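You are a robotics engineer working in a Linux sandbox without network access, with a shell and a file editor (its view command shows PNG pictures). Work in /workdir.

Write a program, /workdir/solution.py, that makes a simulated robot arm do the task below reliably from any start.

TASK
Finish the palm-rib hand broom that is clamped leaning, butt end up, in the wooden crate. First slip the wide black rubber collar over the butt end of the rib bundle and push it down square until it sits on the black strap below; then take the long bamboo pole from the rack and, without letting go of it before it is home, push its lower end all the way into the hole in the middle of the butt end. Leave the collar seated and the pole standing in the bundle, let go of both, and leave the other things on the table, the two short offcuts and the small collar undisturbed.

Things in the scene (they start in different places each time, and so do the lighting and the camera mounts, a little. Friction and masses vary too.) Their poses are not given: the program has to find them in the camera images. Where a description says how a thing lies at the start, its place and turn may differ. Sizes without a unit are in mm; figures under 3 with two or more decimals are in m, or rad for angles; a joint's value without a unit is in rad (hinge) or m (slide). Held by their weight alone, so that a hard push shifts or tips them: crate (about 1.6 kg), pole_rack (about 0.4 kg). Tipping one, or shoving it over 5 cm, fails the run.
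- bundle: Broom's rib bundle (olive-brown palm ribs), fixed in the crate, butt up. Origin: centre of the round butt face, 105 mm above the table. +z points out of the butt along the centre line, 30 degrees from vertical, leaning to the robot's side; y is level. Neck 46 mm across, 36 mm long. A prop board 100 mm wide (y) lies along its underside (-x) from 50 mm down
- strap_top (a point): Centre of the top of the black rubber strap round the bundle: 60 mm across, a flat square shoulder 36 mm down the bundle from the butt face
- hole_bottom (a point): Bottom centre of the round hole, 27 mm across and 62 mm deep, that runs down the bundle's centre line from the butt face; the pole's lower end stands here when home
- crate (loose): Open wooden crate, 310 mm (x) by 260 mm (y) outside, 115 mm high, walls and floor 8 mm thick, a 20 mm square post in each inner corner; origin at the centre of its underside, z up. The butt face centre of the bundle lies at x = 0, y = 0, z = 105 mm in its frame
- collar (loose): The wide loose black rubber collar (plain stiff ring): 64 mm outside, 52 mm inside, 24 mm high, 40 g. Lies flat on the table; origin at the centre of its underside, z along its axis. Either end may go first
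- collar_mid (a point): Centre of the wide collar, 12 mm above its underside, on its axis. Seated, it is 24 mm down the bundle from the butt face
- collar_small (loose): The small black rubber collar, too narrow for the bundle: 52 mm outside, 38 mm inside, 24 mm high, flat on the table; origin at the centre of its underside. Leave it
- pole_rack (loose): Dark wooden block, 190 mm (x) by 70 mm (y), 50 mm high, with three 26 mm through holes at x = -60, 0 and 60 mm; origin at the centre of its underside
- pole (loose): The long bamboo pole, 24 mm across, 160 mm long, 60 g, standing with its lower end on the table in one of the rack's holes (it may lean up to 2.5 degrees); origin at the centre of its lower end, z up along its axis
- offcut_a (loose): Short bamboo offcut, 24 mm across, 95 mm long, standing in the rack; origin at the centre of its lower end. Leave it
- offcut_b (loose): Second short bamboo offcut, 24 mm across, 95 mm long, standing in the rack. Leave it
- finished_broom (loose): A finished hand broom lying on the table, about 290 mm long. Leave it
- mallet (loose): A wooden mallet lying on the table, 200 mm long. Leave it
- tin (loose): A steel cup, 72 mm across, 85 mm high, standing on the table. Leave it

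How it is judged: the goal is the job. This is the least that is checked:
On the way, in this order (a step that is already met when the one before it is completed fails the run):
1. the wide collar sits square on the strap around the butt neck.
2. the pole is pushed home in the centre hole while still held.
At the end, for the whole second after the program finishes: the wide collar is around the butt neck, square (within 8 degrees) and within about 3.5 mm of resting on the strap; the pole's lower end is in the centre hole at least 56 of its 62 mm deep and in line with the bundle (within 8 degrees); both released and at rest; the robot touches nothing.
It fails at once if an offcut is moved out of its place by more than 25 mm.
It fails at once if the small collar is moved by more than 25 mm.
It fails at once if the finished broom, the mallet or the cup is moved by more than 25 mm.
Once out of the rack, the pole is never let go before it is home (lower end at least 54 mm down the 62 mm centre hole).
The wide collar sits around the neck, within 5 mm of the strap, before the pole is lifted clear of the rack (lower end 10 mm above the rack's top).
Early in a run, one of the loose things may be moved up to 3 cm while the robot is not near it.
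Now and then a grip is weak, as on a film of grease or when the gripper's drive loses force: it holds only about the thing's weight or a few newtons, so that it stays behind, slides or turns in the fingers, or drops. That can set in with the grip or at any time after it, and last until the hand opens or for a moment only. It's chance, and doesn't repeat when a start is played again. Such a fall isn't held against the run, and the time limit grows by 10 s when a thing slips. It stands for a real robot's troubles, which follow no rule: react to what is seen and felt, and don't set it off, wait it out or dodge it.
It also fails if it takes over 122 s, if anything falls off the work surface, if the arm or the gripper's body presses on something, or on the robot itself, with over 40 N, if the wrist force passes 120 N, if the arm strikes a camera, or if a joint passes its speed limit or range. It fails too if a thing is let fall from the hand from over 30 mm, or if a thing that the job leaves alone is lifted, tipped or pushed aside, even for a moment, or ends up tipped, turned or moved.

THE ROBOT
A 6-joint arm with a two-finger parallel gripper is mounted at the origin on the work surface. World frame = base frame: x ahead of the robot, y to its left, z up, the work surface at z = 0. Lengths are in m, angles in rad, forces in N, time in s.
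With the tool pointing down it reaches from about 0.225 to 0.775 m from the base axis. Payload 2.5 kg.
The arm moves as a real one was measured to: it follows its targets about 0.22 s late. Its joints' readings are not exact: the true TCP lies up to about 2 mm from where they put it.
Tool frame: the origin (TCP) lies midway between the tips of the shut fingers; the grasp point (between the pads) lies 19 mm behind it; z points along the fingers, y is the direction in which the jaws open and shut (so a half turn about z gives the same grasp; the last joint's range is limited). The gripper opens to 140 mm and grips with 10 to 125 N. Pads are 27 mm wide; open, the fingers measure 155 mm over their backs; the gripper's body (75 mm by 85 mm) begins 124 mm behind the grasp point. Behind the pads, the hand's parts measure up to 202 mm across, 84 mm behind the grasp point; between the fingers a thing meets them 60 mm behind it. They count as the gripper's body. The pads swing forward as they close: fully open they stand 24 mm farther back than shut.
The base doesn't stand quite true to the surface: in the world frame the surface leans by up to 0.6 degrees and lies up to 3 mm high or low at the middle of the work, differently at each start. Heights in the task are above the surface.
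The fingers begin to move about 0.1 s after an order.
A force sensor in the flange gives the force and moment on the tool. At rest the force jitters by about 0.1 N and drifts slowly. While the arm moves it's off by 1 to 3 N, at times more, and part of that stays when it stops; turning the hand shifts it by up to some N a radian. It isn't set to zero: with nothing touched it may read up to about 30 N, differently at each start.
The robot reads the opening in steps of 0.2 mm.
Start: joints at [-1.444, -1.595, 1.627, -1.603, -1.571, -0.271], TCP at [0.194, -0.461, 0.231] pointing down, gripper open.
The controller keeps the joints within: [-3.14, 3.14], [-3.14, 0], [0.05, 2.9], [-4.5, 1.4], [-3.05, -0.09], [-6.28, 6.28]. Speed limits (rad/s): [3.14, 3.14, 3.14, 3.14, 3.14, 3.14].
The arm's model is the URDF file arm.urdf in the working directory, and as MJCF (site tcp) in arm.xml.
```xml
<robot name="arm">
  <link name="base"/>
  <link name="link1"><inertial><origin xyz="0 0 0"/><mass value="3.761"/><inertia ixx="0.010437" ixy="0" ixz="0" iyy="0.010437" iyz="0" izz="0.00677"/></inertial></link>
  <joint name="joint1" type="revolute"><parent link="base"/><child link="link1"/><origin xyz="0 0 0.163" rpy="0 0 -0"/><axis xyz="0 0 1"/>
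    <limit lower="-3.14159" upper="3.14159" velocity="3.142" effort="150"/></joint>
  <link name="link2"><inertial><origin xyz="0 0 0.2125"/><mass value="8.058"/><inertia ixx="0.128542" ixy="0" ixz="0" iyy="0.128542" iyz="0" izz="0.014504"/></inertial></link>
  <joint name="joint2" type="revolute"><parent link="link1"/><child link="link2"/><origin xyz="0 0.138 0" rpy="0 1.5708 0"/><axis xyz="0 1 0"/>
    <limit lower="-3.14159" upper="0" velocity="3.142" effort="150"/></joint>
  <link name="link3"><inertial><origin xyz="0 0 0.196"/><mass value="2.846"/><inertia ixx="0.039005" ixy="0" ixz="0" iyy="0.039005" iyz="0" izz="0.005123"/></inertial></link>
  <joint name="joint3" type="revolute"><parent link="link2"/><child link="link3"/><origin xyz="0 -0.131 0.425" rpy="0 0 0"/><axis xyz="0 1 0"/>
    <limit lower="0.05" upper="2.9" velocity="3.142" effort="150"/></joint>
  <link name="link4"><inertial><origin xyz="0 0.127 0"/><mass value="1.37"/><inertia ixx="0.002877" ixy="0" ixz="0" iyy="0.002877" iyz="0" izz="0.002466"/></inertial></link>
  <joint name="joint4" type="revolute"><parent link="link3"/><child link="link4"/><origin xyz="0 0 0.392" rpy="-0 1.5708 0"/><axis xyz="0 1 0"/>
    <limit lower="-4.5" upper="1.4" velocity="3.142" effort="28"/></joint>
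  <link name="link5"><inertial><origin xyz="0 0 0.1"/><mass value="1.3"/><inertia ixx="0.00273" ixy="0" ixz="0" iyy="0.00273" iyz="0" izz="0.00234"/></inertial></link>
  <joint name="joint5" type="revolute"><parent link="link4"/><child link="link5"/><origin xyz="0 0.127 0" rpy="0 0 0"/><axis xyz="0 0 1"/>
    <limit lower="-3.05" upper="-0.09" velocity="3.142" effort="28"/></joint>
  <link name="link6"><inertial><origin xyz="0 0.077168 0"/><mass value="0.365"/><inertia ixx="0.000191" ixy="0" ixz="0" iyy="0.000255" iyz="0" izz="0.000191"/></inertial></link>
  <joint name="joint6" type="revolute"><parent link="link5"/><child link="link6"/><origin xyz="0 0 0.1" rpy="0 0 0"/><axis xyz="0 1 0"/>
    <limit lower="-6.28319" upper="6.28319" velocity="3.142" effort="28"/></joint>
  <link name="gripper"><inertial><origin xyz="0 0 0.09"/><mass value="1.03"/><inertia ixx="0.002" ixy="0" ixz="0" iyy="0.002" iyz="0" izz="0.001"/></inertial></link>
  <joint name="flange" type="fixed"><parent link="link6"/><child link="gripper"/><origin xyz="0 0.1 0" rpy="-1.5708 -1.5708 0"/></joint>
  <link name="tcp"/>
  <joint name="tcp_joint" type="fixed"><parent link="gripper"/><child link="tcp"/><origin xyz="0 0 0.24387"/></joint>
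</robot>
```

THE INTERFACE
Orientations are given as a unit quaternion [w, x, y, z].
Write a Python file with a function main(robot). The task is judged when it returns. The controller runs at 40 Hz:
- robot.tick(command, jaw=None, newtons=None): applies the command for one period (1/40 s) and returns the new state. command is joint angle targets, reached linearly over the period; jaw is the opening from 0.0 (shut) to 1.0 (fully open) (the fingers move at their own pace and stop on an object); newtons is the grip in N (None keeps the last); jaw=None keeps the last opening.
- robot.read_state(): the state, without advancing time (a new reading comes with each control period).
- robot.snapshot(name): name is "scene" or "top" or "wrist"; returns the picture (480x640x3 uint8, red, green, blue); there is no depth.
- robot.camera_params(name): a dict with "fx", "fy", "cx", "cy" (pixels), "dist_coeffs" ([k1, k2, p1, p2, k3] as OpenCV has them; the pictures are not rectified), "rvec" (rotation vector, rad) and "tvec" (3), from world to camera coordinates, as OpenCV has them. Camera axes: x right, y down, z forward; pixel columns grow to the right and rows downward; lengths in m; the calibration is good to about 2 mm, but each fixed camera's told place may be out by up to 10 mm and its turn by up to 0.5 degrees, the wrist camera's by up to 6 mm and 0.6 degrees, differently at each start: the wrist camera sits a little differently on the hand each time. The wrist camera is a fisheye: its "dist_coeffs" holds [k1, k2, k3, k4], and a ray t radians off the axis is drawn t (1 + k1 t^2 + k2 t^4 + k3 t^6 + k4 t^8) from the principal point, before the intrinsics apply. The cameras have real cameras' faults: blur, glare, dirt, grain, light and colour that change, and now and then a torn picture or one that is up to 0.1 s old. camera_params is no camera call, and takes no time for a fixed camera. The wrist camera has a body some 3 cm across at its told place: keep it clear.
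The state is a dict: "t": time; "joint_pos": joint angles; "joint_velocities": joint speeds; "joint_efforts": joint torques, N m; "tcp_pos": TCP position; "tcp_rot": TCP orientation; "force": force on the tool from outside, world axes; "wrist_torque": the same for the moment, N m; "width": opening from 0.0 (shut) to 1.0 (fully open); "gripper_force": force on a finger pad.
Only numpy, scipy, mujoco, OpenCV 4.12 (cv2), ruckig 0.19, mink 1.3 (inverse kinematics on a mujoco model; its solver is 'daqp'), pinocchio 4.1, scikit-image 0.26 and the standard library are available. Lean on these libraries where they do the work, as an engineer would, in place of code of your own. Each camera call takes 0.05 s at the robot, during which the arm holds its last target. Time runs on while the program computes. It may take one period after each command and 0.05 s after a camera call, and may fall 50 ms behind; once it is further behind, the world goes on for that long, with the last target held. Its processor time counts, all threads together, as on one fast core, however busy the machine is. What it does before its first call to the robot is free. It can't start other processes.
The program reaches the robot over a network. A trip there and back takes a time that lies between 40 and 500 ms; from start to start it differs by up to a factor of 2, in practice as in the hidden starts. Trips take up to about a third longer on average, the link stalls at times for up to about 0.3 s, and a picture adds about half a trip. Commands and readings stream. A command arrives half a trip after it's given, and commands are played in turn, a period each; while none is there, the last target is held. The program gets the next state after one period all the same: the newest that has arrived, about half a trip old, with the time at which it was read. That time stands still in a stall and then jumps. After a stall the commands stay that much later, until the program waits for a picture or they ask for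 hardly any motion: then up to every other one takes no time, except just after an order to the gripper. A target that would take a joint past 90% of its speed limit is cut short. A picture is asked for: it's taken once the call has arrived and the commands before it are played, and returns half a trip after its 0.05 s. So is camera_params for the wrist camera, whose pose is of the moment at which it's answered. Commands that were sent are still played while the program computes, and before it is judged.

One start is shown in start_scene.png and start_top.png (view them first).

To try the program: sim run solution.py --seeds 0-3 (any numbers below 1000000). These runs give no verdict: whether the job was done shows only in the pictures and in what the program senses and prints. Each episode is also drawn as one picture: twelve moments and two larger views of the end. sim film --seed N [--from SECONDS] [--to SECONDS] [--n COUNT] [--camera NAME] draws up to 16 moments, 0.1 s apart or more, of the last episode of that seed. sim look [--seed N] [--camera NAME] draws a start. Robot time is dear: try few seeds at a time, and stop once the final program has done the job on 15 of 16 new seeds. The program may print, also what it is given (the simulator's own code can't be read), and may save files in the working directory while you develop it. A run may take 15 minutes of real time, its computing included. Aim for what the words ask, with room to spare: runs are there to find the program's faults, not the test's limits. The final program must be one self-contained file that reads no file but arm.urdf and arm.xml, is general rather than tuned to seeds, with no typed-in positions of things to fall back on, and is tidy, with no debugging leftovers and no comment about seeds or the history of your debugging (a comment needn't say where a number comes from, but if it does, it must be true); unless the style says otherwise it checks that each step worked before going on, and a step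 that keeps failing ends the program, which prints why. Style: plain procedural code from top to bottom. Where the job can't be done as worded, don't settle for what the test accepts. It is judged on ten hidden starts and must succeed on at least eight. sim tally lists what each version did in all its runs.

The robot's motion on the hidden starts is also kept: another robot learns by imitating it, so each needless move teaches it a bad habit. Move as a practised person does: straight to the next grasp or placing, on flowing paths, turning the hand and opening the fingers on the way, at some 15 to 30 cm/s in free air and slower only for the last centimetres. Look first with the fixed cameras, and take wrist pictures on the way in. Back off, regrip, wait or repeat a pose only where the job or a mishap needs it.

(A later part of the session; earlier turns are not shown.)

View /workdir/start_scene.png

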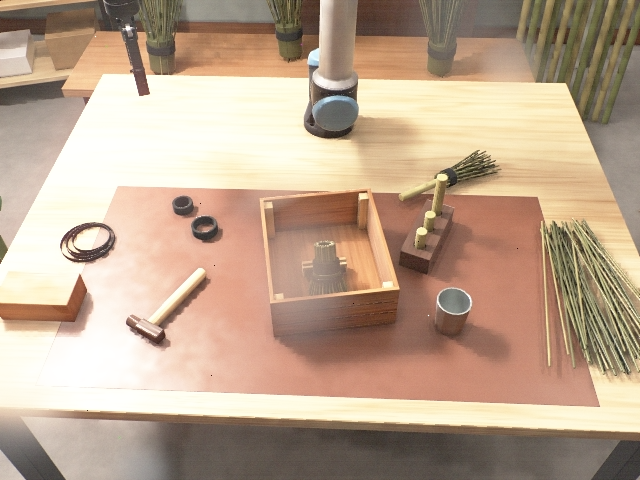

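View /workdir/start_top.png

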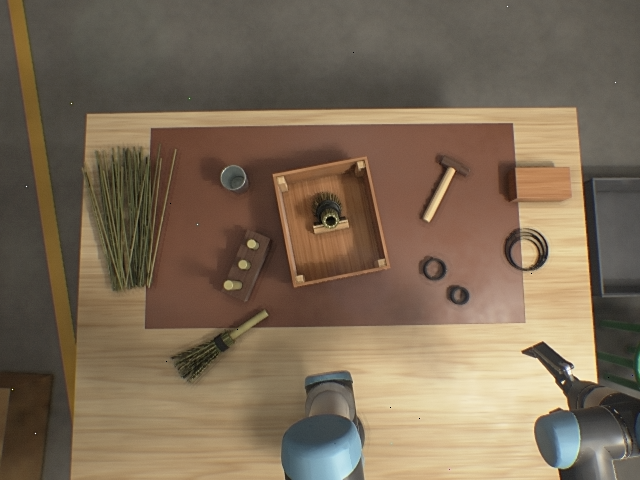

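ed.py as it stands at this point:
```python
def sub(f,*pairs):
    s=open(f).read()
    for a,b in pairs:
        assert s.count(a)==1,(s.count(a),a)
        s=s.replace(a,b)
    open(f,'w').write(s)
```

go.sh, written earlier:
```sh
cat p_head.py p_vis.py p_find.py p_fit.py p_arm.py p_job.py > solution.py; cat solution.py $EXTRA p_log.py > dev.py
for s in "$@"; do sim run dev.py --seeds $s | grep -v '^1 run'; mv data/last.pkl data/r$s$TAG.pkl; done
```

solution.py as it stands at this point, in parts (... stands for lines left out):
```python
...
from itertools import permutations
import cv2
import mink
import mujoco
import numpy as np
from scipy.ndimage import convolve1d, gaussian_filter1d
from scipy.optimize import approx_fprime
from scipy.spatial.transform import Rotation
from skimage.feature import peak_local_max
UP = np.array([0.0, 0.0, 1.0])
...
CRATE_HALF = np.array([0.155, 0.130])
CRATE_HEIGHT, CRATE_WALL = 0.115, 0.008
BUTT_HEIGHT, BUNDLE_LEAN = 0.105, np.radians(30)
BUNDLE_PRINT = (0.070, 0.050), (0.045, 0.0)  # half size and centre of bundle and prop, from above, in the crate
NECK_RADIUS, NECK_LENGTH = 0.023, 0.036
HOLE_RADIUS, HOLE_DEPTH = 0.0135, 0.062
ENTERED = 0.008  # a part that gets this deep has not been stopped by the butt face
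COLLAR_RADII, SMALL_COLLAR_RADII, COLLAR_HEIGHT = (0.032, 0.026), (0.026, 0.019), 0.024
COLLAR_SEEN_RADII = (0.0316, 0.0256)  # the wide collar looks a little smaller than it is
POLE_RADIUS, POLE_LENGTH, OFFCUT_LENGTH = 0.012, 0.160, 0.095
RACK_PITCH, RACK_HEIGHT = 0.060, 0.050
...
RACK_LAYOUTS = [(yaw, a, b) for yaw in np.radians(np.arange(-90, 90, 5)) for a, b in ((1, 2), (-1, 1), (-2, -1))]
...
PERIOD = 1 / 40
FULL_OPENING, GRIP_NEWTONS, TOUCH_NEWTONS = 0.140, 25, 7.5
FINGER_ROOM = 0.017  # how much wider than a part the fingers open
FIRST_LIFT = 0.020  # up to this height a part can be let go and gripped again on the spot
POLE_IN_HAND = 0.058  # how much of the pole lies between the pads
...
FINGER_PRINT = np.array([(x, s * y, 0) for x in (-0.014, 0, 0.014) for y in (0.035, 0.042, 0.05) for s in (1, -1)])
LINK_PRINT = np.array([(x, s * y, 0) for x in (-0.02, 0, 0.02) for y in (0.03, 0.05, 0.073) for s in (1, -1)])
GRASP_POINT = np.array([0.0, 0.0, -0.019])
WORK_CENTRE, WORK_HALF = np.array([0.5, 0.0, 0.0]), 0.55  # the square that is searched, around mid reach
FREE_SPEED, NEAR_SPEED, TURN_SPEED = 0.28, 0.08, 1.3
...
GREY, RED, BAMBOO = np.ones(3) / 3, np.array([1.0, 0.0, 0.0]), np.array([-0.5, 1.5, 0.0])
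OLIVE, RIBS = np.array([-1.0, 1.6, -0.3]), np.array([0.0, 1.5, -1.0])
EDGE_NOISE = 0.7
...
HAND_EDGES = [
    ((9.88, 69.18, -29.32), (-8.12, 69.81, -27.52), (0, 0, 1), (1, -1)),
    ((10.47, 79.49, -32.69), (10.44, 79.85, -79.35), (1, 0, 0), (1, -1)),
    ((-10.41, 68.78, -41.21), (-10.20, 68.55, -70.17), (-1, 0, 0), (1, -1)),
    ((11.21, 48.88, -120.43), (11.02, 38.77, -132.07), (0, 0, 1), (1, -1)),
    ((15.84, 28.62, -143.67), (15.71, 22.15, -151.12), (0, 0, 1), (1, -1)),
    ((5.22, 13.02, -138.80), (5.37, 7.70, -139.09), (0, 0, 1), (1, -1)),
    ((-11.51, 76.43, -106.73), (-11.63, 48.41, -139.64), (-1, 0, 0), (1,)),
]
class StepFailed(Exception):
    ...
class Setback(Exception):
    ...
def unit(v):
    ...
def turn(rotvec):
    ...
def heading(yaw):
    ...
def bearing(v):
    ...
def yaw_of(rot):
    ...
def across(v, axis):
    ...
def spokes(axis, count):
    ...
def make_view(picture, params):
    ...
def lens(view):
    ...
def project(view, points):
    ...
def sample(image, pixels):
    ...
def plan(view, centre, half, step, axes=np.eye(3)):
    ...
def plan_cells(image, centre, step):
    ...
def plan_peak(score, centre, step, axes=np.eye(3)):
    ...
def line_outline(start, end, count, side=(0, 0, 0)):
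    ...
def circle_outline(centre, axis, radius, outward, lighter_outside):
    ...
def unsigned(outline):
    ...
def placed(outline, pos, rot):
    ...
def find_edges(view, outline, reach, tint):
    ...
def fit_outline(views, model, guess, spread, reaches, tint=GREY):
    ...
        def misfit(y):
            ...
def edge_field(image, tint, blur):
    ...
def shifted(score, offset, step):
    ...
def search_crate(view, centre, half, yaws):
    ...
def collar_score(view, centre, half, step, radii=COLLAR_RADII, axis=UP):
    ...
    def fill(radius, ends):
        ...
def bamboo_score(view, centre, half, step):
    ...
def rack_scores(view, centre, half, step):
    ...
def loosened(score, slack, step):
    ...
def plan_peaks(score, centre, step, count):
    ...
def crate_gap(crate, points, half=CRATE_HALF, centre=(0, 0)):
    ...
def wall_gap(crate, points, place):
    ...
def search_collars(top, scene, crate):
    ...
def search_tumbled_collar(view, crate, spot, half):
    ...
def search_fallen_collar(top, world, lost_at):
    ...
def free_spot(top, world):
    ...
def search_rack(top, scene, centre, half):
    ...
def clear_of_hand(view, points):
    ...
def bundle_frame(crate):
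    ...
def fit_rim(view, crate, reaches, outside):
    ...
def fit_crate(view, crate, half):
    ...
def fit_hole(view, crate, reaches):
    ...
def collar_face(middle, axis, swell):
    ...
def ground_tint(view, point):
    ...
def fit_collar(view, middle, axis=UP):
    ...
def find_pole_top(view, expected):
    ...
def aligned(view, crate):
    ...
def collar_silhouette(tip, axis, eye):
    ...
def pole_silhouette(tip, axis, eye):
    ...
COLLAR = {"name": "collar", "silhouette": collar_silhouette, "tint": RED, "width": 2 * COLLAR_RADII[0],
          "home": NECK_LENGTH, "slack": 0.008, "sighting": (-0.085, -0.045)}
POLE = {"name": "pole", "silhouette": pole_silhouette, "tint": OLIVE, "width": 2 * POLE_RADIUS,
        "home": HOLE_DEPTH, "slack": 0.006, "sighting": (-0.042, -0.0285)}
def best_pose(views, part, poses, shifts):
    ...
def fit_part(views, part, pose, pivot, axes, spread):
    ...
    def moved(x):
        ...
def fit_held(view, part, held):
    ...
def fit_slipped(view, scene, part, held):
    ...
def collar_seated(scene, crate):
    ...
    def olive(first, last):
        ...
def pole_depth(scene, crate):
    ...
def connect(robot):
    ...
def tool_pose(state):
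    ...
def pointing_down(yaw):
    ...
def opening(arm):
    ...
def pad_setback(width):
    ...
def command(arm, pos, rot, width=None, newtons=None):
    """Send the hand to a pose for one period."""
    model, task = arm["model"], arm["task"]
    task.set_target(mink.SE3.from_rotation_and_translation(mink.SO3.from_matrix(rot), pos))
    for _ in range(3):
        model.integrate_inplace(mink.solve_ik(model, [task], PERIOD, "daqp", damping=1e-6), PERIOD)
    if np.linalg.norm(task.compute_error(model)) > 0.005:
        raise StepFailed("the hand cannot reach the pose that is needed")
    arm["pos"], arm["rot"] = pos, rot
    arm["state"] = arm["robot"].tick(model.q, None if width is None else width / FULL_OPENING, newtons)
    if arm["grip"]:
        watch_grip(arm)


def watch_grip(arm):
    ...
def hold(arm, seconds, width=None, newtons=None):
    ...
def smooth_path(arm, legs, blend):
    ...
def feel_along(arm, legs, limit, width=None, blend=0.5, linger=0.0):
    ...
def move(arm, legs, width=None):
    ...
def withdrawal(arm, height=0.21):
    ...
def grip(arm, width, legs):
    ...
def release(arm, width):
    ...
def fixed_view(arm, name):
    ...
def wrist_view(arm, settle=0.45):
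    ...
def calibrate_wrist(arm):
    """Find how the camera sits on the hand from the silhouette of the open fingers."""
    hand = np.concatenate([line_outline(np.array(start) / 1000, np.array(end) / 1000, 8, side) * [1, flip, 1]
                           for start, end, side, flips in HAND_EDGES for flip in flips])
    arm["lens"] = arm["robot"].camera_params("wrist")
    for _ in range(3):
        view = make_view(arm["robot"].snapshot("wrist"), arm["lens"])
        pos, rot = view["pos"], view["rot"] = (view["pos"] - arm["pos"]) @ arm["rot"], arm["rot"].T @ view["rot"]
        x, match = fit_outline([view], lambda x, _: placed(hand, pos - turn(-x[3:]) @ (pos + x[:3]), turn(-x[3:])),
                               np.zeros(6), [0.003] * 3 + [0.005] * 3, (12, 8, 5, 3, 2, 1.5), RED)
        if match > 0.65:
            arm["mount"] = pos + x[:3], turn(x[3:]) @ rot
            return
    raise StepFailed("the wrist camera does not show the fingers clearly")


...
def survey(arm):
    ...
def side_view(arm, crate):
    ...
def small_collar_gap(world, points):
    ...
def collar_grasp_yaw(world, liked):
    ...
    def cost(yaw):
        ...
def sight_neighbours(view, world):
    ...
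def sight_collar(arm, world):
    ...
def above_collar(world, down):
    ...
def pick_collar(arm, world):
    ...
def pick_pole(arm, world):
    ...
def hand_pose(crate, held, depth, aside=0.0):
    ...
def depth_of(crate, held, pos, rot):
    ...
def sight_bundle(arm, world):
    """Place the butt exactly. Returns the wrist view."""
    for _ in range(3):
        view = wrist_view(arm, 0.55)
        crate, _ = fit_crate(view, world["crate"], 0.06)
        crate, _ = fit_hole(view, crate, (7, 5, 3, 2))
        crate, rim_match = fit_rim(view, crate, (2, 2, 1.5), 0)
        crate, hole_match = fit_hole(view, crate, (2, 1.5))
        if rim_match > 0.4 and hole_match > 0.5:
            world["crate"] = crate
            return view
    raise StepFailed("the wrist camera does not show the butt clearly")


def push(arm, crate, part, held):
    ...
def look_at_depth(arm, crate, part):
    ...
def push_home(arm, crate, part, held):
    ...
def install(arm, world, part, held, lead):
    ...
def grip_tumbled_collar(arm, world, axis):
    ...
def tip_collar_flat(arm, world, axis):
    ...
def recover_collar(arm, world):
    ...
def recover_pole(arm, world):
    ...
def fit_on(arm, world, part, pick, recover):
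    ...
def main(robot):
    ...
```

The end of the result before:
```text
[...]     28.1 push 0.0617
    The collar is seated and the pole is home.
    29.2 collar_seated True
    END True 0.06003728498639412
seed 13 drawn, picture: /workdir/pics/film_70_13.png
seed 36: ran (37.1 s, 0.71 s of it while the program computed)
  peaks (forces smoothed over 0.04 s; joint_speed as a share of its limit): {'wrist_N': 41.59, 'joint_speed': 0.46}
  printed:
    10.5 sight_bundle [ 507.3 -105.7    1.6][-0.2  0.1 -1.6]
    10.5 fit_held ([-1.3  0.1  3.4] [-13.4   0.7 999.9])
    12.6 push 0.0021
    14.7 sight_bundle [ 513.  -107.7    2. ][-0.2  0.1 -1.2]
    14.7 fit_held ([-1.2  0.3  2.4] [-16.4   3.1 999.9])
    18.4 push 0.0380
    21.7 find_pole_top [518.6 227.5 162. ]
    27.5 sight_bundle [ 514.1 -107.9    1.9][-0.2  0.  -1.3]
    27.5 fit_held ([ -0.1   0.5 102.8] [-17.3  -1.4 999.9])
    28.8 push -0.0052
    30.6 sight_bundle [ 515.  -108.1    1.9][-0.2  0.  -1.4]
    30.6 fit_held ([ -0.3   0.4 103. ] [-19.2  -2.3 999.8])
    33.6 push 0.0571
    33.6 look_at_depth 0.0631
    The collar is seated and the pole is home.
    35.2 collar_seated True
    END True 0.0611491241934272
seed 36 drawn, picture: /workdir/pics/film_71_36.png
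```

```bash
cd /workdir; python - <<'E'
from ed import sub
sub('p_job.py',('''    for _ in range(3):
        view = wrist_view(arm, 0.55)''','''    for tolerance in (0.0025, 0.0025, 0.005):
        view = wrist_view(arm, 0.55)'''),('''        crate, rim_match = fit_rim(view, crate, (2, 2, 1.5), 0)
        crate, hole_match = fit_hole(view, crate, (2, 1.5))
        if rim_match > 0.4 and hole_match > 0.5:''','''        by_rim, rim_match = fit_rim(view, crate, (2, 2, 1.5), 0)
        crate, hole_match = fit_hole(view, by_rim, (2, 1.5))
        if min(rim_match, hole_match) > 0.4 and np.linalg.norm(crate["pos"] - by_rim["pos"]) < tolerance:'''))
E
bash go.sh; sed -n '1,75p;350,480p' solution.py
```

```bash
cd /workdir; sed -n '480,1100p' solution.py | head -c 29500
```

```text
"""Finish the hand broom: seat the wide collar on the rib bundle, then push the pole home.

The fixed cameras give rough places. Wrist pictures, taken on the way in, are matched with the known
shapes to place things to about a millimetre. The wrist force tells when a part has landed.
"""
from itertools import permutations

import cv2
import mink
import mujoco
import numpy as np
from scipy.ndimage import convolve1d, gaussian_filter1d
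from scipy.optimize import approx_fprime
from scipy.spatial.transform import Rotation
from skimage.feature import peak_local_max

UP = np.array([0.0, 0.0, 1.0])

# The things, in m and rad.
CRATE_HALF = np.array([0.155, 0.130])
CRATE_HEIGHT, CRATE_WALL = 0.115, 0.008
BUTT_HEIGHT, BUNDLE_LEAN = 0.105, np.radians(30)
BUNDLE_PRINT = (0.070, 0.050), (0.045, 0.0)  # half size and centre of bundle and prop, from above, in the crate
NECK_RADIUS, NECK_LENGTH = 0.023, 0.036
HOLE_RADIUS, HOLE_DEPTH = 0.0135, 0.062
ENTERED = 0.008  # a part that gets this deep has not been stopped by the butt face
COLLAR_RADII, SMALL_COLLAR_RADII, COLLAR_HEIGHT = (0.032, 0.026), (0.026, 0.019), 0.024
COLLAR_SEEN_RADII = (0.0316, 0.0256)  # the wide collar looks a little smaller than it is
POLE_RADIUS, POLE_LENGTH, OFFCUT_LENGTH = 0.012, 0.160, 0.095
RACK_PITCH, RACK_HEIGHT = 0.060, 0.050
# The rack's yaw, and the offcuts' holes counted from the pole's.
RACK_LAYOUTS = [(yaw, a, b) for yaw in np.radians(np.arange(-90, 90, 5)) for a, b in ((1, 2), (-1, 1), (-2, -1))]

# The robot.
PERIOD = 1 / 40
FULL_OPENING, GRIP_NEWTONS, TOUCH_NEWTONS = 0.140, 25, 7.5
FINGER_ROOM = 0.017  # how much wider than a part the fingers open
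FIRST_LIFT = 0.020  # up to this height a part can be let go and gripped again on the spot
POLE_IN_HAND = 0.058  # how much of the pole lies between the pads
# Seen from above with the hand opened for the collar: the fingertips, and the links below the crate's rim.
FINGER_PRINT = np.array([(x, s * y, 0) for x in (-0.014, 0, 0.014) for y in (0.035, 0.042, 0.05) for s in (1, -1)])
LINK_PRINT = np.array([(x, s * y, 0) for x in (-0.02, 0, 0.02) for y in (0.03, 0.05, 0.073) for s in (1, -1)])
GRASP_POINT = np.array([0.0, 0.0, -0.019])
WORK_CENTRE, WORK_HALF = np.array([0.5, 0.0, 0.0]), 0.55  # the square that is searched, around mid reach
FREE_SPEED, NEAR_SPEED, TURN_SPEED = 0.28, 0.08, 1.3

# Pictures: mixes of red, green and blue, and the scatter of an edge point in pixels.
GREY, RED, BAMBOO = np.ones(3) / 3, np.array([1.0, 0.0, 0.0]), np.array([-0.5, 1.5, 0.0])
OLIVE, RIBS = np.array([-1.0, 1.6, -0.3]), np.array([0.0, 1.5, -1.0])
EDGE_NOISE = 0.7

# Straight pieces of the open hand's silhouette (tool frame, mm), fitted to wrist pictures:
# start, end, the side on which the background shows, and the sides of the hand that are used.
HAND_EDGES = [
    ((9.88, 69.18, -29.32), (-8.12, 69.81, -27.52), (0, 0, 1), (1, -1)),
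    ((10.47, 79.49, -32.69), (10.44, 79.85, -79.35), (1, 0, 0), (1, -1)),
    ((-10.41, 68.78, -41.21), (-10.20, 68.55, -70.17), (-1, 0, 0), (1, -1)),
    ((11.21, 48.88, -120.43), (11.02, 38.77, -132.07), (0, 0, 1), (1, -1)),
    ((15.84, 28.62, -143.67), (15.71, 22.15, -151.12), (0, 0, 1), (1, -1)),
    ((5.22, 13.02, -138.80), (5.37, 7.70, -139.09), (0, 0, 1), (1, -1)),
    ((-11.51, 76.43, -106.73), (-11.63, 48.41, -139.64), (-1, 0, 0), (1,)),
]


class StepFailed(Exception):
    """A step could not be done; the message says why."""


class Setback(Exception):
    """Something went wrong that a fresh try may put right."""


# ---------------------------------------------------------------- geometry

def unit(v):
    spots = plan_peaks(plan({**top, "image": darker}, centre, 0.28, step), centre, step, 3)
    best = world["collar"], UP, 0.0
    for rank, spot in [(2, world["collar"]), *enumerate(spots)]:
        if 0.26 < np.linalg.norm(spot[:2]) < 0.76:
            middle, axis, score = search_tumbled_collar(top, crate, spot, 0.025)
            if crate_gap(crate, middle, *BUNDLE_PRINT) > 0 and np.linalg.norm((middle - world["small"])[:2]) > 0.035:
                best = max(best, (middle, axis, score - 0.08 * rank), key=lambda pose: pose[2])
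    return best


def free_spot(top, world):
    """A bare patch of table near the collar, at a comfortable reach."""
    step = 0.005
    busy = np.sum(edge_field(plan(top, WORK_CENTRE, WORK_HALF, step), GREY, 1.0) ** 2, axis=0)
    cells = plan_cells(busy, WORK_CENTRE, step)
    cost = 40 * cv2.blur(busy, (33, 33)) + np.linalg.norm(cells - world["collar"], axis=2)
    usable = (np.abs(np.linalg.norm(cells, axis=2) - 0.5) < 0.12) & (crate_gap(world["crate"], cells) > 0.1)
    return plan_peak(np.where(usable, -cost, -1e3), WORK_CENTRE, step)[0]


def search_rack(top, scene, centre, half):
    """The place of the pole's upper end, and its score."""
    step = 0.004
    score = np.max([a * loosened(b, 0.015, step) for a, b in
                    zip(rack_scores(top, centre, half, step), rack_scores(scene, centre, half, step))], axis=0)
    pole_top, value = plan_peak(score, centre + POLE_LENGTH * UP, step)
    return pole_top, value ** (1 / 6)


# ---------------------------------------------------------------- placing things in wrist pictures

def clear_of_hand(view, points):
    """Which points are not hidden behind the fingers."""
    pos, rot = view["tool"]
    eye, rays = (view["pos"] - pos) @ rot, (points - view["pos"]) @ rot
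    crossing = eye + rays * ((0.018 - eye[0]) / np.minimum(rays[:, :1], -1e-6))
    return (crossing[:, 2] > np.minimum(0, 0.8 * (0.03 - np.abs(crossing[:, 1])))) | (np.abs(crossing[:, 1]) > 0.11)


def bundle_frame(crate):
    """The butt's centre, and the hand's orientation for pushing down the bundle, camera side up."""
    return crate["pos"] + BUTT_HEIGHT * crate["rot"][:, 2], crate["rot"] @ pointing_down(0) @ turn([0, BUNDLE_LEAN, 0])


def fit_rim(view, crate, reaches, outside):
    """Refine the crate's pose on its rim; outside is -1 to ask for darker ground beyond the rim, 0 to take any."""
    rim, quadrants = [], np.array([(1, 1), (-1, 1), (-1, -1), (1, -1)])
    for inset, lighter in ((0, outside), (CRATE_WALL, 1)):
        corners = np.insert((CRATE_HALF - inset) * quadrants, 2, CRATE_HEIGHT, axis=1)
        rim += [line_outline(a, b, 32, lighter * unit(across(a + b, UP)))[1:-1]
                for a, b in zip(corners, np.roll(corners, 1, axis=0))]
    level = turn(yaw_of(crate["rot"]) * UP)
    rim = placed(np.concatenate(rim), 0, level)
    if "tool" in view:
        rim = rim[clear_of_hand(view, rim[:, 0] + crate["pos"])]
    if len(rim) < 80:
        return crate, 0.0
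    x, match = fit_outline([view], lambda x, _: placed(rim, x[:3], turn(x[3:])), [*crate["pos"], 0, 0, 0],
                           [0.01, 0.01, 0.004, 0.005, 0.005, 0.05], reaches)
    return {"pos": x[:3], "rot": turn(x[3:]) @ level}, match


def fit_crate(view, crate, half):
    """The crate's pose, looked for within half of where it was, and how well its rim matches."""
    pos, yaw, _ = search_crate(view, crate["pos"], half, yaw_of(crate["rot"]) + np.linspace(-0.2, 0.2, 11))
    crate, _ = fit_rim(view, {"pos": pos, "rot": turn(yaw * UP)}, (7, 5, 3, 2), -1)
    # Pale table behind the far wall can put that fit one wall's thickness out.
    guesses = [{**crate, "pos": crate["pos"] + k * CRATE_WALL * crate["rot"][:, 0]} for k in (0, -1, 1)]
    return max((fit_rim(view, guess, (2, 2, 1.5), 0) for guess in guesses), key=lambda fit: fit[1])


def fit_hole(view, crate, reaches):
    """The crate's pose slid over the table to put the hole where it is seen, and how well that matches."""
    butt, frame = bundle_frame(crate)
    axis, level = frame[:, 2], crate["rot"][:, :2]
    x, match = fit_outline([view], lambda x, _: circle_outline(butt + level @ x[:2], axis, x[2], spokes(axis, 40), 1),
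                           [0, 0, HOLE_RADIUS], [0.005, 0.005, 0.0003], reaches, RIBS)
    return {"pos": crate["pos"] + level @ x[:2], "rot": crate["rot"]}, match


def collar_face(middle, axis, swell):
    """The wide collar's face on the side of axis; swell allows for blur making it look broader."""
    face, outward = middle + COLLAR_HEIGHT / 2 * axis, spokes(axis, 48)
    return np.concatenate([circle_outline(face, axis, radius + side * swell, outward, side)
                           for radius, side in zip(COLLAR_SEEN_RADII, (1, -1))])


def ground_tint(view, point):
    """A colour mix in which the brown ground around point, lit or shaded, is lighter than grey rubber."""
    around = np.median(plan(view, point, 0.06, 0.004), axis=(0, 1)) + 1
    return np.array([2, -0.8 * around[0] / around[1], -0.8 * around[0] / around[2]])


def fit_collar(view, middle, axis=UP):
    """The middle of the wide collar lying near middle, and how well it matches."""
    x, match = fit_outline([view], lambda x, _: collar_face(x[:3], axis, x[3]), [*middle, 0],
                           [0.005, 0.005, 0.0015, 0.0005], (4, 3, 2, 2), ground_tint(view, middle))
    return x[:3], match


def find_pole_top(view, expected):
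    """The centre of the standing pole's upper end, or None. The offcuts' ends are farther off and look smaller."""
    outward, step = spokes(UP, 32), 0.002
    spots = plan_peaks(bamboo_score(view, expected, 0.08, step), expected, step, 4)
    for spot in sorted(spots, key=lambda spot: np.linalg.norm(spot - expected)):
        x, match = fit_outline([view], lambda x, _: circle_outline(x[:3], UP, x[3], outward, -1),
                               [*spot, POLE_RADIUS], [0.005, 0.005, 0.0001, 0.003], (3, 2, 1.5), BAMBOO)
        if match > 0.55 and abs(x[3] - POLE_RADIUS) < 0.0012:
            return x[:3]
    return None


def aligned(view, crate):
    """A fixed camera's view, shifted so that it sees the crate where the crate is known to be."""
    seen, match = fit_crate(view, crate, 0.04)
    return {**view, "pos": view["pos"] + crate["pos"] - seen["pos"]} if match > 0.3 else view


# ---------------------------------------------------------------- a part in the fingers
# A part's pose is (tip, axis): the centre of the end that goes first, and the direction in which it goes.

def collar_silhouette(tip, axis, eye):
    outward, parts = spokes(axis, 40), []
    for radius, side in zip(COLLAR_SEEN_RADII, (1, -1)):
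        sight = eye - tip - radius * outward
        at_rear = side * np.sum(sight * outward, axis=1) * (sight @ axis) > 0
        parts.append(circle_outline(tip - np.outer(at_rear, COLLAR_HEIGHT * axis), axis, radius, outward, side))
    return np.concatenate(parts)


def pole_silhouette(tip, axis, eye):
```

```text
def pole_silhouette(tip, axis, eye):
    top, facing = tip - POLE_LENGTH * axis, unit(across(eye - tip, axis))
    flank = np.cross(axis, facing)
    parts = [line_outline(top + POLE_RADIUS * side, tip + POLE_RADIUS * side, 16, -side) for side in (flank, -flank)]
    for end, outward in ((top, -axis), (tip, axis)):
        angles = np.linspace(0.3, np.pi - 0.3, 14) * -np.sign((eye - end) @ outward)
        arc = np.outer(np.cos(angles), flank) + np.outer(np.sin(angles), facing)
        parts.append(circle_outline(end, axis, POLE_RADIUS, arc, -1))
        parts[-1][:, 2] = unit(parts[-1][:, 2] - outward)
    return np.concatenate(parts)


# For each part: its look, its width between the pads, how far down the bundle its tip ends up ("home", known
# to within "slack"), and the tip's depth and sideways offset at which the camera sees past it to the hole.
COLLAR = {"name": "collar", "silhouette": collar_silhouette, "tint": RED, "width": 2 * COLLAR_RADII[0],
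          "home": NECK_LENGTH, "slack": 0.008, "sighting": (-0.085, -0.045)}
POLE = {"name": "pole", "silhouette": pole_silhouette, "tint": OLIVE, "width": 2 * POLE_RADIUS,
        "home": HOLE_DEPTH, "slack": 0.006, "sighting": (-0.042, -0.0285)}


def best_pose(views, part, poses, shifts):
    """Of all poses under all shifts, the one whose silhouette stands out best."""
    scores = np.zeros((len(poses), len(shifts)))
    for view in views:
        grey = cv2.GaussianBlur(view["image"] @ part["tint"].astype(np.float32), (0, 0), 0.8)
        for row, pose in zip(scores, poses):
            outline = part["silhouette"](*pose, view["pos"])
            light, dark = (sample(grey, project(view, outline[:, 0] + gap * outline[:, 2] + shifts[:, None])
                                  .reshape(len(shifts), -1, 2)) for gap in (0.003, -0.003))
            row += np.mean((light - dark) / np.hypot(light - dark, 15), axis=1)
    i, j = np.unravel_index(scores.argmax(), scores.shape)
    return poses[i][0] + shifts[j], poses[i][1]


def fit_part(views, part, pose, pivot, axes, spread):
    """Refine a part's pose; spread is for shifts along axes, then turns about them through pivot."""
    def moved(x):
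        change = turn(axes @ x[3:])
        return pivot + axes @ x[:3] + change @ (pose[0] - pivot), change @ pose[1]

    x, match = fit_outline(views, lambda x, view: unsigned(part["silhouette"](*moved(x), view["pos"])),
                           np.zeros(6), spread, (3, 2, 1.5))
    return moved(x), match


def fit_held(view, part, held):
    """The held part's pose in the tool frame, or None if it is no longer about as it was gripped."""
    pos, rot = view["tool"]
    pose = pos + rot @ held[0], rot @ held[1]
    (tip, axis), match = fit_part([view], part, pose, pos + rot @ GRASP_POINT, rot,
                                  [0.0015, 0.001, 0.001, 0.005, 0.01, 0.005])
    # Seen from behind, a pole that has slid differs only at its upper end.
    if part is POLE:
        outline = unsigned(pole_silhouette(tip, axis, view["pos"]))
        end = outline[(tip - outline[:, 0]) @ axis > POLE_LENGTH - 0.001]
        edges, _, clear = find_edges(view, end, 4, GREY)
        match = min(match, np.mean(clear * (np.linalg.norm(edges - project(view, end[:, 0]), axis=1) < 1)) + 0.15)
    if match < 0.5 or np.linalg.norm(axis - pose[1]) > 0.033:
        return None
    return (tip - pos) @ rot, axis @ rot


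def fit_slipped(view, scene, part, held):
    """The tool-frame pose of a part that slid or turned between the pads, seen from behind and from the side."""
    pos, rot = view["tool"]
    pivot = pos + rot @ GRASP_POINT
    swings = [rot @ turn([0, pitch, 0]) for pitch in np.radians(np.arange(-36, 37, 3))]
    poses = [(pivot + swing @ (held[0] - GRASP_POINT), swing @ held[1]) for swing in swings]
    guesses = [(pos + rot @ held[0], rot @ held[1])]
    for slides in np.array_split(np.arange(-0.044, 0.061, 0.004), 7):
        shifts = np.array([rot @ (slide * held[1] + aside * np.cross([0, 1, 0], held[1]))
                           for slide in slides for aside in np.linspace(-0.012, 0.012, 9)])
        guesses.append(best_pose([view, scene], part, poses, shifts))
    fits = [fit_part([view, scene], part, guess, pivot, rot, [0.003, 0.0005, 0.003, 0.005, 0.04, 0.005])
            for guess in guesses]
    (tip, axis), _ = max(fits, key=lambda fit: fit[1] + 0.03 * (fit is fits[0]))
    return (tip - pos) @ rot, axis @ rot


def collar_seated(scene, crate):
    """Whether the neck, seen from the side, shows ribs just below the butt face and only rubber further down."""
    butt, frame = bundle_frame(crate)

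    def olive(first, last):
        patch = np.array([(np.sqrt(NECK_RADIUS ** 2 - y ** 2), y, depth)
                          for y in np.linspace(-0.012, 0.012, 9) for depth in np.linspace(first, last, 9)])
        return sample(scene["image"], project(scene, butt + patch @ frame.T)[None]).mean(axis=(0, 1)) @ RIBS

    above, below, strap = olive(0.001, 0.008), olive(0.019, 0.034), olive(0.042, 0.052)
    return above - strap > 5 and below - strap < 0.35 * (above - strap)


def pole_depth(scene, crate):
    """How deep the pole is, from where its green gives way to the brown behind it; 0 if that does not show."""
    butt, frame = bundle_frame(crate)
    heights = np.arange(0.02, POLE_LENGTH, 0.001)
    strip = np.array([[(0, y, -height) for y in np.linspace(-0.005, 0.005, 5)] for height in heights])
    colour = sample(scene["image"], project(scene, butt + strip @ frame.T).reshape(len(heights), -1, 2))
    red, green, _ = gaussian_filter1d(colour.mean(axis=1), 1.5, axis=0).T
    hue = (red - green) / (red + green + 20)
    hue -= np.median(hue[heights < 0.08])
    ends = heights[(hue > max(0.04, 0.4 * hue.max())) & (heights > 0.08)]
    sight = unit(scene["pos"] - butt) @ frame
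    return POLE_LENGTH - ends[0] + POLE_RADIUS * abs(sight[2] / sight[0]) if len(ends) else 0.0


# ---------------------------------------------------------------- the arm
# "arm" holds the robot, its newest "state", the last commanded pose ("pos", "rot"), the wrist camera's
# "lens" and "mount", "grip" (the width of the part in the fingers, if any) and where that was "gripped_at".

def connect(robot):
    model = mink.Configuration(mujoco.MjModel.from_xml_path("arm.xml"))
    state = robot.read_state()
    model.update(state["joint_pos"])
    pos, rot = tool_pose(state)
    return {"robot": robot, "state": state, "model": model, "pos": pos, "rot": rot, "start": (pos, rot), "grip": None,
            "task": mink.FrameTask("tcp", "site", position_cost=1.0, orientation_cost=0.3)}


def tool_pose(state):
    return np.array(state["tcp_pos"]), Rotation.from_quat(state["tcp_rot"], scalar_first=True).as_matrix()


def pointing_down(yaw):
    """The upright hand, its camera side toward yaw."""
    return np.column_stack([heading(yaw), heading(yaw - np.pi / 2), -UP])


def opening(arm):
    return arm["state"]["width"] * FULL_OPENING


def pad_setback(width):
    """How far the fingertips stand behind the TCP at an opening: they swing on links about 0.1 m long."""
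    return 0.1 * (1 - np.sqrt(1 - (width / 0.2 - 0.05) ** 2))


def command(arm, pos, rot, width=None, newtons=None):
    """Send the hand to a pose for one period."""
    model, task = arm["model"], arm["task"]
    task.set_target(mink.SE3.from_rotation_and_translation(mink.SO3.from_matrix(rot), pos))
    for _ in range(3):
        model.integrate_inplace(mink.solve_ik(model, [task], PERIOD, "daqp", damping=1e-6), PERIOD)
    if np.linalg.norm(task.compute_error(model)) > 0.005:
        raise StepFailed("the hand cannot reach the pose that is needed")
    arm["pos"], arm["rot"] = pos, rot
    arm["state"] = arm["robot"].tick(model.q, None if width is None else width / FULL_OPENING, newtons)
    if arm["grip"]:
        watch_grip(arm)


def watch_grip(arm):
    """Break off if the part is gone, or if the pads go slack before it has really been lifted."""
    gone = opening(arm) < arm["grip"] - 0.012
    slack = arm["state"]["gripper_force"] < GRIP_NEWTONS / 3 and np.linalg.norm(arm["pos"] - arm["gripped_at"]) < FIRST_LIFT
    if gone or slack:
        arm["grip"] = None
        raise Setback("it slipped out of the fingers" if gone else "the grip went slack")


def hold(arm, seconds, width=None, newtons=None):
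    for _ in range(round(seconds / PERIOD)):
        command(arm, arm["pos"], arm["rot"], width, newtons)
        width = newtons = None


def smooth_path(arm, legs, blend):
    """One pose per period through legs of (place, orientation, speed), corners rounded over blend seconds."""
    times, knots = [0.0], [np.append(arm["pos"], Rotation.from_matrix(arm["rot"]).as_quat())]
    for pos, rot, speed in legs:
        quat = Rotation.from_matrix(rot).as_quat()
        quat *= np.copysign(1, quat @ knots[-1][3:])
        angle = 2 * np.arccos(min(1, quat @ knots[-1][3:]))
        times.append(times[-1] + max(np.linalg.norm(pos - knots[-1][:3]) / speed, angle / TURN_SPEED, 1e-3))
        knots.append(np.append(pos, quat))
    clock = np.arange(PERIOD - blend / 2, times[-1] + blend / 2, PERIOD)
    window = np.hanning(round(blend / PERIOD) | 1)
    rows = np.column_stack([np.interp(clock, times, column) for column in np.transpose(knots)])
    rows = convolve1d(rows, window / window.sum(), axis=0, mode="nearest")
    return list(zip(rows[:, :3], Rotation.from_quat(rows[:, 3:]).as_matrix()))


def feel_along(arm, legs, limit, width=None, blend=0.5, linger=0.0):
    """Follow legs, then linger. If the force changes by over limit newtons, ease back and return where it did."""
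    rest = arm["state"]["force"]
    path = smooth_path(arm, legs, blend)
    for pos, rot in path + path[-1:] * round(linger / PERIOD):
        command(arm, pos, rot, width)
        width = None
        if np.linalg.norm(arm["state"]["force"] - rest) > limit:
            touch = tool_pose(arm["state"])
            for pose in smooth_path(arm, [(*touch, FREE_SPEED)], 0.1):
                command(arm, *pose)
            return touch[0]
    return None


def move(arm, legs, width=None):
    """Follow legs through free air."""
    if feel_along(arm, legs, 40.0, width) is not None:
        raise Setback("the hand ran into something")


def withdrawal(arm, height=0.21):
    """The leg that draws the fingers straight back until they are at height."""
    back = -arm["rot"][:, 2]
    return [(arm["pos"] + back * max(0, (height - arm["pos"][2]) / back[2]), arm["rot"], FREE_SPEED)]


def grip(arm, width, legs):
    """Come down around a part of this width along legs, shut the fingers and wait until they have stopped on it."""
    if feel_along(arm, legs, 12.0, width + FINGER_ROOM, linger=0.15) is not None:
        raise Setback("a finger came down on something")
    hold(arm, PERIOD, 0.0, GRIP_NEWTONS)
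    steady = 0
    for _ in range(round(2.0 / PERIOD)):
        hold(arm, PERIOD)
        steady = steady + 1 if -0.006 < opening(arm) - width < 0.003 else 0
        if steady >= (3 if arm["state"]["gripper_force"] > GRIP_NEWTONS / 2 else 16):
            arm["grip"], arm["gripped_at"] = width, arm["pos"]
            return
    raise Setback("the fingers did not close on it")


def release(arm, width):
    """Open the fingers just clear of a part of this width."""
    arm["grip"] = None
    hold(arm, 0.2, width + FINGER_ROOM)


def fixed_view(arm, name):
    return make_view(arm["robot"].snapshot(name), arm["robot"].camera_params(name))


def wrist_view(arm, settle=0.45):
    """A wrist picture once the arm has caught up with its target; "tool" is the hand's pose in it."""
    hold(arm, settle)
    view = make_view(arm["robot"].snapshot("wrist"), arm["lens"])
    hold(arm, PERIOD)
    pos, rot = view["tool"] = tool_pose(arm["state"])
    view["pos"], view["rot"] = pos + rot @ arm["mount"][0], rot @ arm["mount"][1]
    return view


def calibrate_wrist(arm):
    """Find how the camera sits on the hand from the silhouette of the open fingers."""
    hand = np.concatenate([line_outline(np.array(start) / 1000, np.array(end) / 1000, 8, side) * [1, flip, 1]
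                           for start, end, side, flips in HAND_EDGES for flip in flips])
    arm["lens"] = arm["robot"].camera_params("wrist")
    for _ in range(3):
        view = make_view(arm["robot"].snapshot("wrist"), arm["lens"])
        pos, rot = view["pos"], view["rot"] = (view["pos"] - arm["pos"]) @ arm["rot"], arm["rot"].T @ view["rot"]
        x, match = fit_outline([view], lambda x, _: placed(hand, pos - turn(-x[3:]) @ (pos + x[:3]), turn(-x[3:])),
                               np.zeros(6), [0.003] * 3 + [0.005] * 3, (12, 8, 5, 3, 2, 1.5), RED)
        if match > 0.65:
            arm["mount"] = pos + x[:3], turn(x[3:]) @ rot
            return
    raise StepFailed("the wrist camera does not show the fingers clearly")


# ---------------------------------------------------------------- the job
# "world" holds what is known of the things: the "crate" pose, the middles of the "collar" and the "small"
# collar, the "pole_top", the "view" in which the collar was last seen, and the "first_top" picture.

def survey(arm):
    """Rough places of the things, from the fixed cameras."""
    for _ in range(3):
        top, scene = fixed_view(arm, "top"), fixed_view(arm, "scene")
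        pos, yaw, crate_score = search_crate(top, WORK_CENTRE, 0.35, np.radians(np.arange(-45, 46, 2.5)))
        crate = {"pos": pos, "rot": turn(yaw * UP)}
        scene = aligned(scene, crate)
        collar, small, collar_match = search_collars(top, scene, crate)
        pole_top, rack_score = search_rack(top, scene, WORK_CENTRE, WORK_HALF)
        if crate_score > 0.9 and collar_match > 0.5 and rack_score > 0.4:
            return {"crate": crate, "collar": collar, "small": small, "pole_top": pole_top,
                    "view": top, "first_top": top["image"]}
    raise StepFailed("the fixed cameras do not show the crate, the wide collar and the pole")


def side_view(arm, crate):
    return aligned(fixed_view(arm, "scene"), crate)


def small_collar_gap(world, points):
    return np.linalg.norm(across(points - world["small"], UP), axis=1) - SMALL_COLLAR_RADII[0]


def collar_grasp_yaw(world, liked):
    """The hand's yaw, near liked, that keeps the fingers clear of the crate and of things beside the collar."""
    view, middle, step = world["view"], world["collar"], 0.002
    ground = plan(view, middle, 0.12, step)
    cells = plan_cells(ground, middle, step)
    at_rim = cells + (view["pos"] - cells) * (CRATE_HEIGHT - middle[2]) / (view["pos"][2] - middle[2])
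    in_sight = (np.abs(crate_gap(world["crate"], at_rim)) > 0.012) & (np.linalg.norm(cells - middle, axis=2) > 0.037)
    green = np.log(cv2.GaussianBlur(ground[:, :, 1], (0, 0), 1) + 20)
    pale = cv2.morphologyEx(green, cv2.MORPH_TOPHAT, np.ones((21, 21))).clip(0, (green - np.median(green)).clip(0))
    unshaded = np.maximum(ground, 0.9 * np.median(ground, axis=(0, 1)))
    edges = sum(w * np.sum(edge_field(image, GREY, 1.2) ** 2, axis=0) for w, image in ((0.4, ground), (1, unshaded)))
    clutter = 8 * (pale / 0.4).clip(0, 1) ** 2 + edges
    clutter = cv2.GaussianBlur(np.float32(clutter * in_sight), (0, 0), 0.007 / step)

    def cost(yaw):
        fingers, links = (middle + points @ pointing_down(yaw).T for points in (FINGER_PRINT, LINK_PRINT))
        gaps = small_collar_gap(world, fingers), wall_gap(world["crate"], links, middle)
        return (sample(clutter, (fingers - middle)[None, :, :2] / step + len(ground) // 2).max()
                + sum(8 * np.exp(-gap.min() / 0.007) for gap in gaps) + 0.6 * abs(yaw - liked))

    return min(bearing(middle) + np.radians(np.arange(-110, 111, 3)), key=cost)


def sight_neighbours(view, world):
    """Update the places of the small collar and the crate, which may have been moved."""
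    middle, step = world["collar"], 0.002
    small, score = plan_peak(collar_score(view, world["small"], 0.05, step, SMALL_COLLAR_RADII), world["small"], step)
    if score > 0.55 and np.linalg.norm(small - middle) > 0.05:
        world["small"] = small
    if crate_gap(world["crate"], middle) < 0.13:
        crate, match = fit_crate(view, world["crate"], 0.05)
        if match > 0.6:
            world["crate"] = crate


def sight_collar(arm, world):
    """Place the wide collar exactly."""
    step = 0.002
    for _ in range(3):
        view = wrist_view(arm)
        spot, score = plan_peak(collar_score(view, world["collar"], 0.06, step), world["collar"], step)
        middle, match = fit_collar(view, spot)
        if score > max(0.4, collar_score(view, spot, 0.01, step, SMALL_COLLAR_RADII).max()) and match > 0.25:
            break
    else:
        raise Setback("the wrist camera does not find it")
    world["collar"], world["view"] = middle, view
    sight_neighbours(view, world)


def above_collar(world, down):
    """The leg to where the wrist camera looks straight down on the collar, the fingers higher than the crate."""
    return across(world["collar"], UP) + 0.15 * UP - 0.045 * down[:, 0], down, FREE_SPEED


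def pick_collar(arm, world):
    """Grip the wide collar from outside. Returns its pose in the hand and the legs that lift it clear."""
    liked = (yaw_of(arm["rot"]) + yaw_of(world["crate"]["rot"])) / 2
    down = pointing_down(collar_grasp_yaw(world, liked))
    move(arm, withdrawal(arm, 0.15) + [above_collar(world, down)], COLLAR["width"] + FINGER_ROOM)
    sight_collar(arm, world)
    down = pointing_down(collar_grasp_yaw(world, yaw_of(down)))
    jut = 0.008 - pad_setback(COLLAR["width"])
    grasp = world["collar"] + (jut - COLLAR_HEIGHT / 2) * UP
    grip(arm, COLLAR["width"],
         [(grasp + 0.125 * UP, down, 0.2), (grasp + 0.025 * UP, down, 0.2), (grasp, down, NEAR_SPEED)])
    return (jut * UP, UP), [(grasp + 0.18 * UP, down, FREE_SPEED)]


def pick_pole(arm, world):
    """Grip the pole in line with the fingers. Returns its pose in the hand and the legs that lift it clear."""
    down = pointing_down(yaw_of(world["crate"]["rot"]))
    expected = across(world["pole_top"], UP) + (world["crate"]["pos"][2] + POLE_LENGTH) * UP
    move(arm, withdrawal(arm) + [(expected + 0.05 * UP - 0.045 * down[:, 0], down, FREE_SPEED)])
    for _ in range(3):
        top = find_pole_top(wrist_view(arm), expected)
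        if top is not None:
            break
    else:
        raise Setback("the wrist camera does not find it")
    world["pole_top"] = top
    grasp = top - POLE_IN_HAND * UP
    grip(arm, POLE["width"], [(top + 0.03 * UP, down, 0.2), (grasp, down, 0.12)])
    return (((POLE_LENGTH - POLE_IN_HAND) * UP, UP),
            [(grasp + RACK_HEIGHT * UP, down, 0.15), (grasp + 0.17 * UP, down, FREE_SPEED)])


def hand_pose(crate, held, depth, aside=0.0):
    """The hand's pose that puts the held part in line with the bundle, its tip depth below the butt face."""
    butt, frame = bundle_frame(crate)
    rot = frame @ Rotation.align_vectors(UP, held[1])[0].as_matrix()
    return butt + depth * frame[:, 2] + aside * frame[:, 0] - rot @ held[0], rot


def depth_of(crate, held, pos, rot):
    butt, frame = bundle_frame(crate)
    return (pos + rot @ held[0] - butt) @ frame[:, 2]


def sight_bundle(arm, world):
    """Place the butt exactly. Returns the wrist view."""
    for tolerance in (0.0025, 0.0025, 0.005):
        view = wrist_view(arm, 0.55)
        crate, _ = fit_crate(view, world["crate"], 0.06)
        crate, _ = fit_hole(view, crate, (7, 5, 3, 2))
        by_rim, rim_match = fit_rim(view, crate, (2, 2, 1.5), 0)
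        crate, hole_match = fit_hole(view, by_rim, (2, 1.5))
        if min(rim_match, hole_match) > 0.4 and np.linalg.norm(crate["pos"] - by_rim["pos"]) < tolerance:
            world["crate"] = crate
            return view
    raise StepFailed("the wrist camera does not show the butt clearly")


def push(arm, crate, part, held):
    """Push the part down the bundle, slowly at the butt face and at the end.

    Returns the depth at which it met resistance, or None if it met none."""
    home = part["home"]
    stages = [(-0.015, 0.12), (-0.002, 0.04), (0.007, 0.015), (home - 0.004, 0.05), (home + 0.0005, 0.01),
              (home + part["slack"], 0.004)]
    legs = [(*hand_pose(crate, held, depth), speed) for depth, speed in stages]
    touch = feel_along(arm, legs, TOUCH_NEWTONS, blend=0.25, linger=0.8)
    return None if touch is None else depth_of(crate, held, touch, legs[-1][1])


def look_at_depth(arm, crate, part):
    """How deep the part is seen to be; a collar counts as either seated or not on at all."""
    scene = side_view(arm, crate)
    return NECK_LENGTH * collar_seated(scene, crate) if part is COLLAR else pole_depth(scene, crate)


def push_home(arm, crate, part, held):
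    """Push, and tell whether the part is home: by feel if it stops at the right depth, else by sight."""
    depth = push(arm, crate, part, held)
    if depth is not None and not ENTERED < depth < part["home"] - 0.003:
        return depth > ENTERED
    for _ in range(3):
        depth = look_at_depth(arm, crate, part)
        if not ENTERED < depth < part["home"] - 0.004:
            return depth > ENTERED
        further = (part["home"] + 0.003 - depth) * bundle_frame(crate)[1][:, 2]
        feel_along(arm, [(arm["pos"] + further, arm["rot"], 0.008)], 2 * TOUCH_NEWTONS, linger=0.8)
    return False


def install(arm, world, part, held, lead):
    """Carry the held part to the bundle and push it home."""
    depth, aside = part["sighting"]
    lead = lead + [(*hand_pose(world["crate"], held, min(depth, -0.085), aside), FREE_SPEED)]
    for _ in range(5):
        move(arm, lead + [(*hand_pose(world["crate"], held, *part["sighting"]), 0.2)])
        view = sight_bundle(arm, world)
        crate = world["crate"]
        held = fit_held(view, part, held) or fit_slipped(view, side_view(arm, crate), part, held)
        if push_home(arm, crate, part, held):
            return
        back = max(0, depth_of(crate, held, arm["pos"], arm["rot"]) + 0.02)
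        lead = [(arm["pos"] - back * bundle_frame(crate)[1][:, 2], arm["rot"], NEAR_SPEED)]
    raise StepFailed(f"the {part['name']} does not go home")


def grip_tumbled_collar(arm, world, axis):
    """Grip the collar by its level diameter or, if it is on edge and that leaves more room, by its two faces."""
    middle = world["collar"]
    choices = [(0, COLLAR["width"], (0, off_centre, 0.014)) for off_centre in (0, -0.005, 0.005)]
    if axis[2] < 0.1:
        choices.append((np.pi / 2, COLLAR_HEIGHT, (0, 0, -0.010)))
    grasps = []
    for twist, width, offset in choices:
        down = pointing_down(bearing(middle) + np.arctan(np.tan(bearing(axis) + twist - bearing(middle))))
        grasp = middle + down @ offset
        fingers, links = (grasp + (points - np.sign(points) * [0, COLLAR_RADII[0] - width / 2, 0]) @ down.T
                          for points in (FINGER_PRINT, LINK_PRINT))
        room = min(wall_gap(world["crate"], links, middle).min(), small_collar_gap(world, fingers).min(), 0.02)
        grasps.append((room, width, grasp, down))
    room, width, grasp, down = max(grasps, key=lambda choice: choice[0])
    if room < 0.001:
        raise StepFailed("the collar has fallen where the fingers cannot get at it")
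    move(arm, [(across(grasp, UP) + 0.14 * UP, down, 0.2)], width + FINGER_ROOM)
    grip(arm, width, [(grasp, down, NEAR_SPEED)])


def tip_collar_flat(arm, world, axis):
    """Set the gripped collar down on a bare patch of table, tilted by at most 45 degrees so that it falls flat."""
    spot, here = free_spot(world["view"], world), across(arm["pos"], UP)
    # The hand leans along its circle about the base, away from the crate.
    away = np.cross(UP, spot) * np.sign(np.cross(UP, spot) @ (spot - world["crate"]["pos"]))
    uprights = [pointing_down(bearing(spot) + quarter * np.pi / 2) for quarter in (-1, 0, 1)]
    choices = [(rot, flip * rot @ arm["rot"].T @ axis) for rot in uprights for flip in (1, -1) if flip * axis[2] > -0.1]
    upright, axis = min(choices, key=lambda choice: choice[1] @ away - 0.01 * choice[0][:, 0] @ arm["rot"][:, 0])
    tipped = turn(max(0.0, np.arccos(axis[2]) - np.pi / 4) * unit(np.cross(axis, UP))) @ upright
    move(arm, [(here + 0.2 * UP, arm["rot"], FREE_SPEED),
               ((here + spot) / 2 + 0.2 * UP, pointing_down((yaw_of(arm["rot"]) + yaw_of(upright)) / 2), FREE_SPEED),
               (spot + 0.19 * UP, upright, FREE_SPEED), (spot + 0.07 * UP, tipped, 0.2)])
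    landing = spot + (0.031 + 0.7 * (arm["gripped_at"] - world["collar"])[2]) * UP
    feel_along(arm, [(landing + 0.007 * UP, tipped, 0.04), (landing - 0.015 * UP, tipped, 0.006)], TOUCH_NEWTONS)
    release(arm, arm["grip"])
    hold(arm, 0.3)
    world["collar"] = spot + COLLAR_HEIGHT / 2 * UP


def recover_collar(arm, world):
    """Clear the top camera's view, find the collar that went astray and see that it lies flat."""
    lost_at = across(arm["state"]["tcp_pos"], UP)
    move(arm, withdrawal(arm) + [(*arm["start"], FREE_SPEED)], FULL_OPENING)
    hold(arm, 0.3)
    for _ in range(3):
        top = aligned(fixed_view(arm, "top"), world["crate"])
        middle, axis, score = search_fallen_collar(top, world, lost_at)
        if score > 0.55:
            break
    else:
        raise StepFailed("the collar is nowhere to be seen within reach")
    world["collar"], world["view"] = middle, top
    if axis[2] > 0.99:
        return
    move(arm, [above_collar(world, pointing_down(bearing(middle)))])
    view = wrist_view(arm)
    middle, axis, score = search_tumbled_collar(view, world["crate"], middle, 0.04)
    if score < 0.5:
        raise Setback("the wrist camera does not find it")
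    world["collar"] = middle
    sight_neighbours(view, world)
    if axis[2] < 0.99:
        grip_tumbled_collar(arm, world, axis)
        tip_collar_flat(arm, world, axis)


def recover_pole(arm, world):
    """Clear the fixed cameras' view and find the pole in the rack."""
    azimuth = np.copysign(1.3, arm["pos"][1])
    move(arm, withdrawal(arm) + [(0.5 * heading(azimuth) + 0.25 * UP, pointing_down(azimuth), FREE_SPEED)])
    for _ in range(3):
        top, scene = (aligned(fixed_view(arm, name), world["crate"]) for name in ("top", "scene"))
        pole_top, score = search_rack(top, scene, across(world["pole_top"], UP), 0.25)
        if score > 0.5:
            world["pole_top"] = pole_top
            return
    raise StepFailed("the pole no longer stands in the rack, and a lying pole cannot be taken by its end")


def fit_on(arm, world, part, pick, recover):
    """Fetch a part, push it home and let go, starting over if the grip fails."""
    in_place = astray = False
    for _ in range(5):
        grasp = None
        try:
            if astray:
                recover(arm, world)
            if in_place:
                hold(arm, 0.5)
                grip(arm, part["width"], [(arm["gripped_at"], arm["rot"], NEAR_SPEED)])
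            else:
                held, lift = pick(arm, world)
            grasp = arm["pos"]
            install(arm, world, part, held, lift)
            release(arm, part["width"])
            return
        except Setback as reason:
            if arm["grip"]:
                raise StepFailed(f"while carrying the {part['name']}, {reason}") from None
            print(f"Setback with the {part['name']}: {reason}.")
        in_place = grasp is not None and np.linalg.norm(arm["pos"] - grasp) < FIRST_LIFT
        astray = grasp is None or np.linalg.norm(across(arm["state"]["tcp_pos"] - grasp, UP)) > 0.03
        release(arm, part["width"])
        if astray and part is COLLAR and collar_seated(side_view(arm, world["crate"]), world["crate"]):
            return
    raise StepFailed(f"five tries with the {part['name']} came to nothing")


def main(robot):
    cv2.setNumThreads(1)
    arm = connect(robot)
    try:
        calibrate_wrist(arm)
        world = survey(arm)
        fit_on(arm, world, COLLAR, pick_collar, recover_collar)
        fit_on(arm, world, POLE, pick_pole, recover_pole)
        move(arm, withdrawal(arm, 0.23))
        print("The collar is seated and the pole is home.")
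    except (StepFailed, Setback) as reason:
        print(f"Stopped: {reason}.")
```

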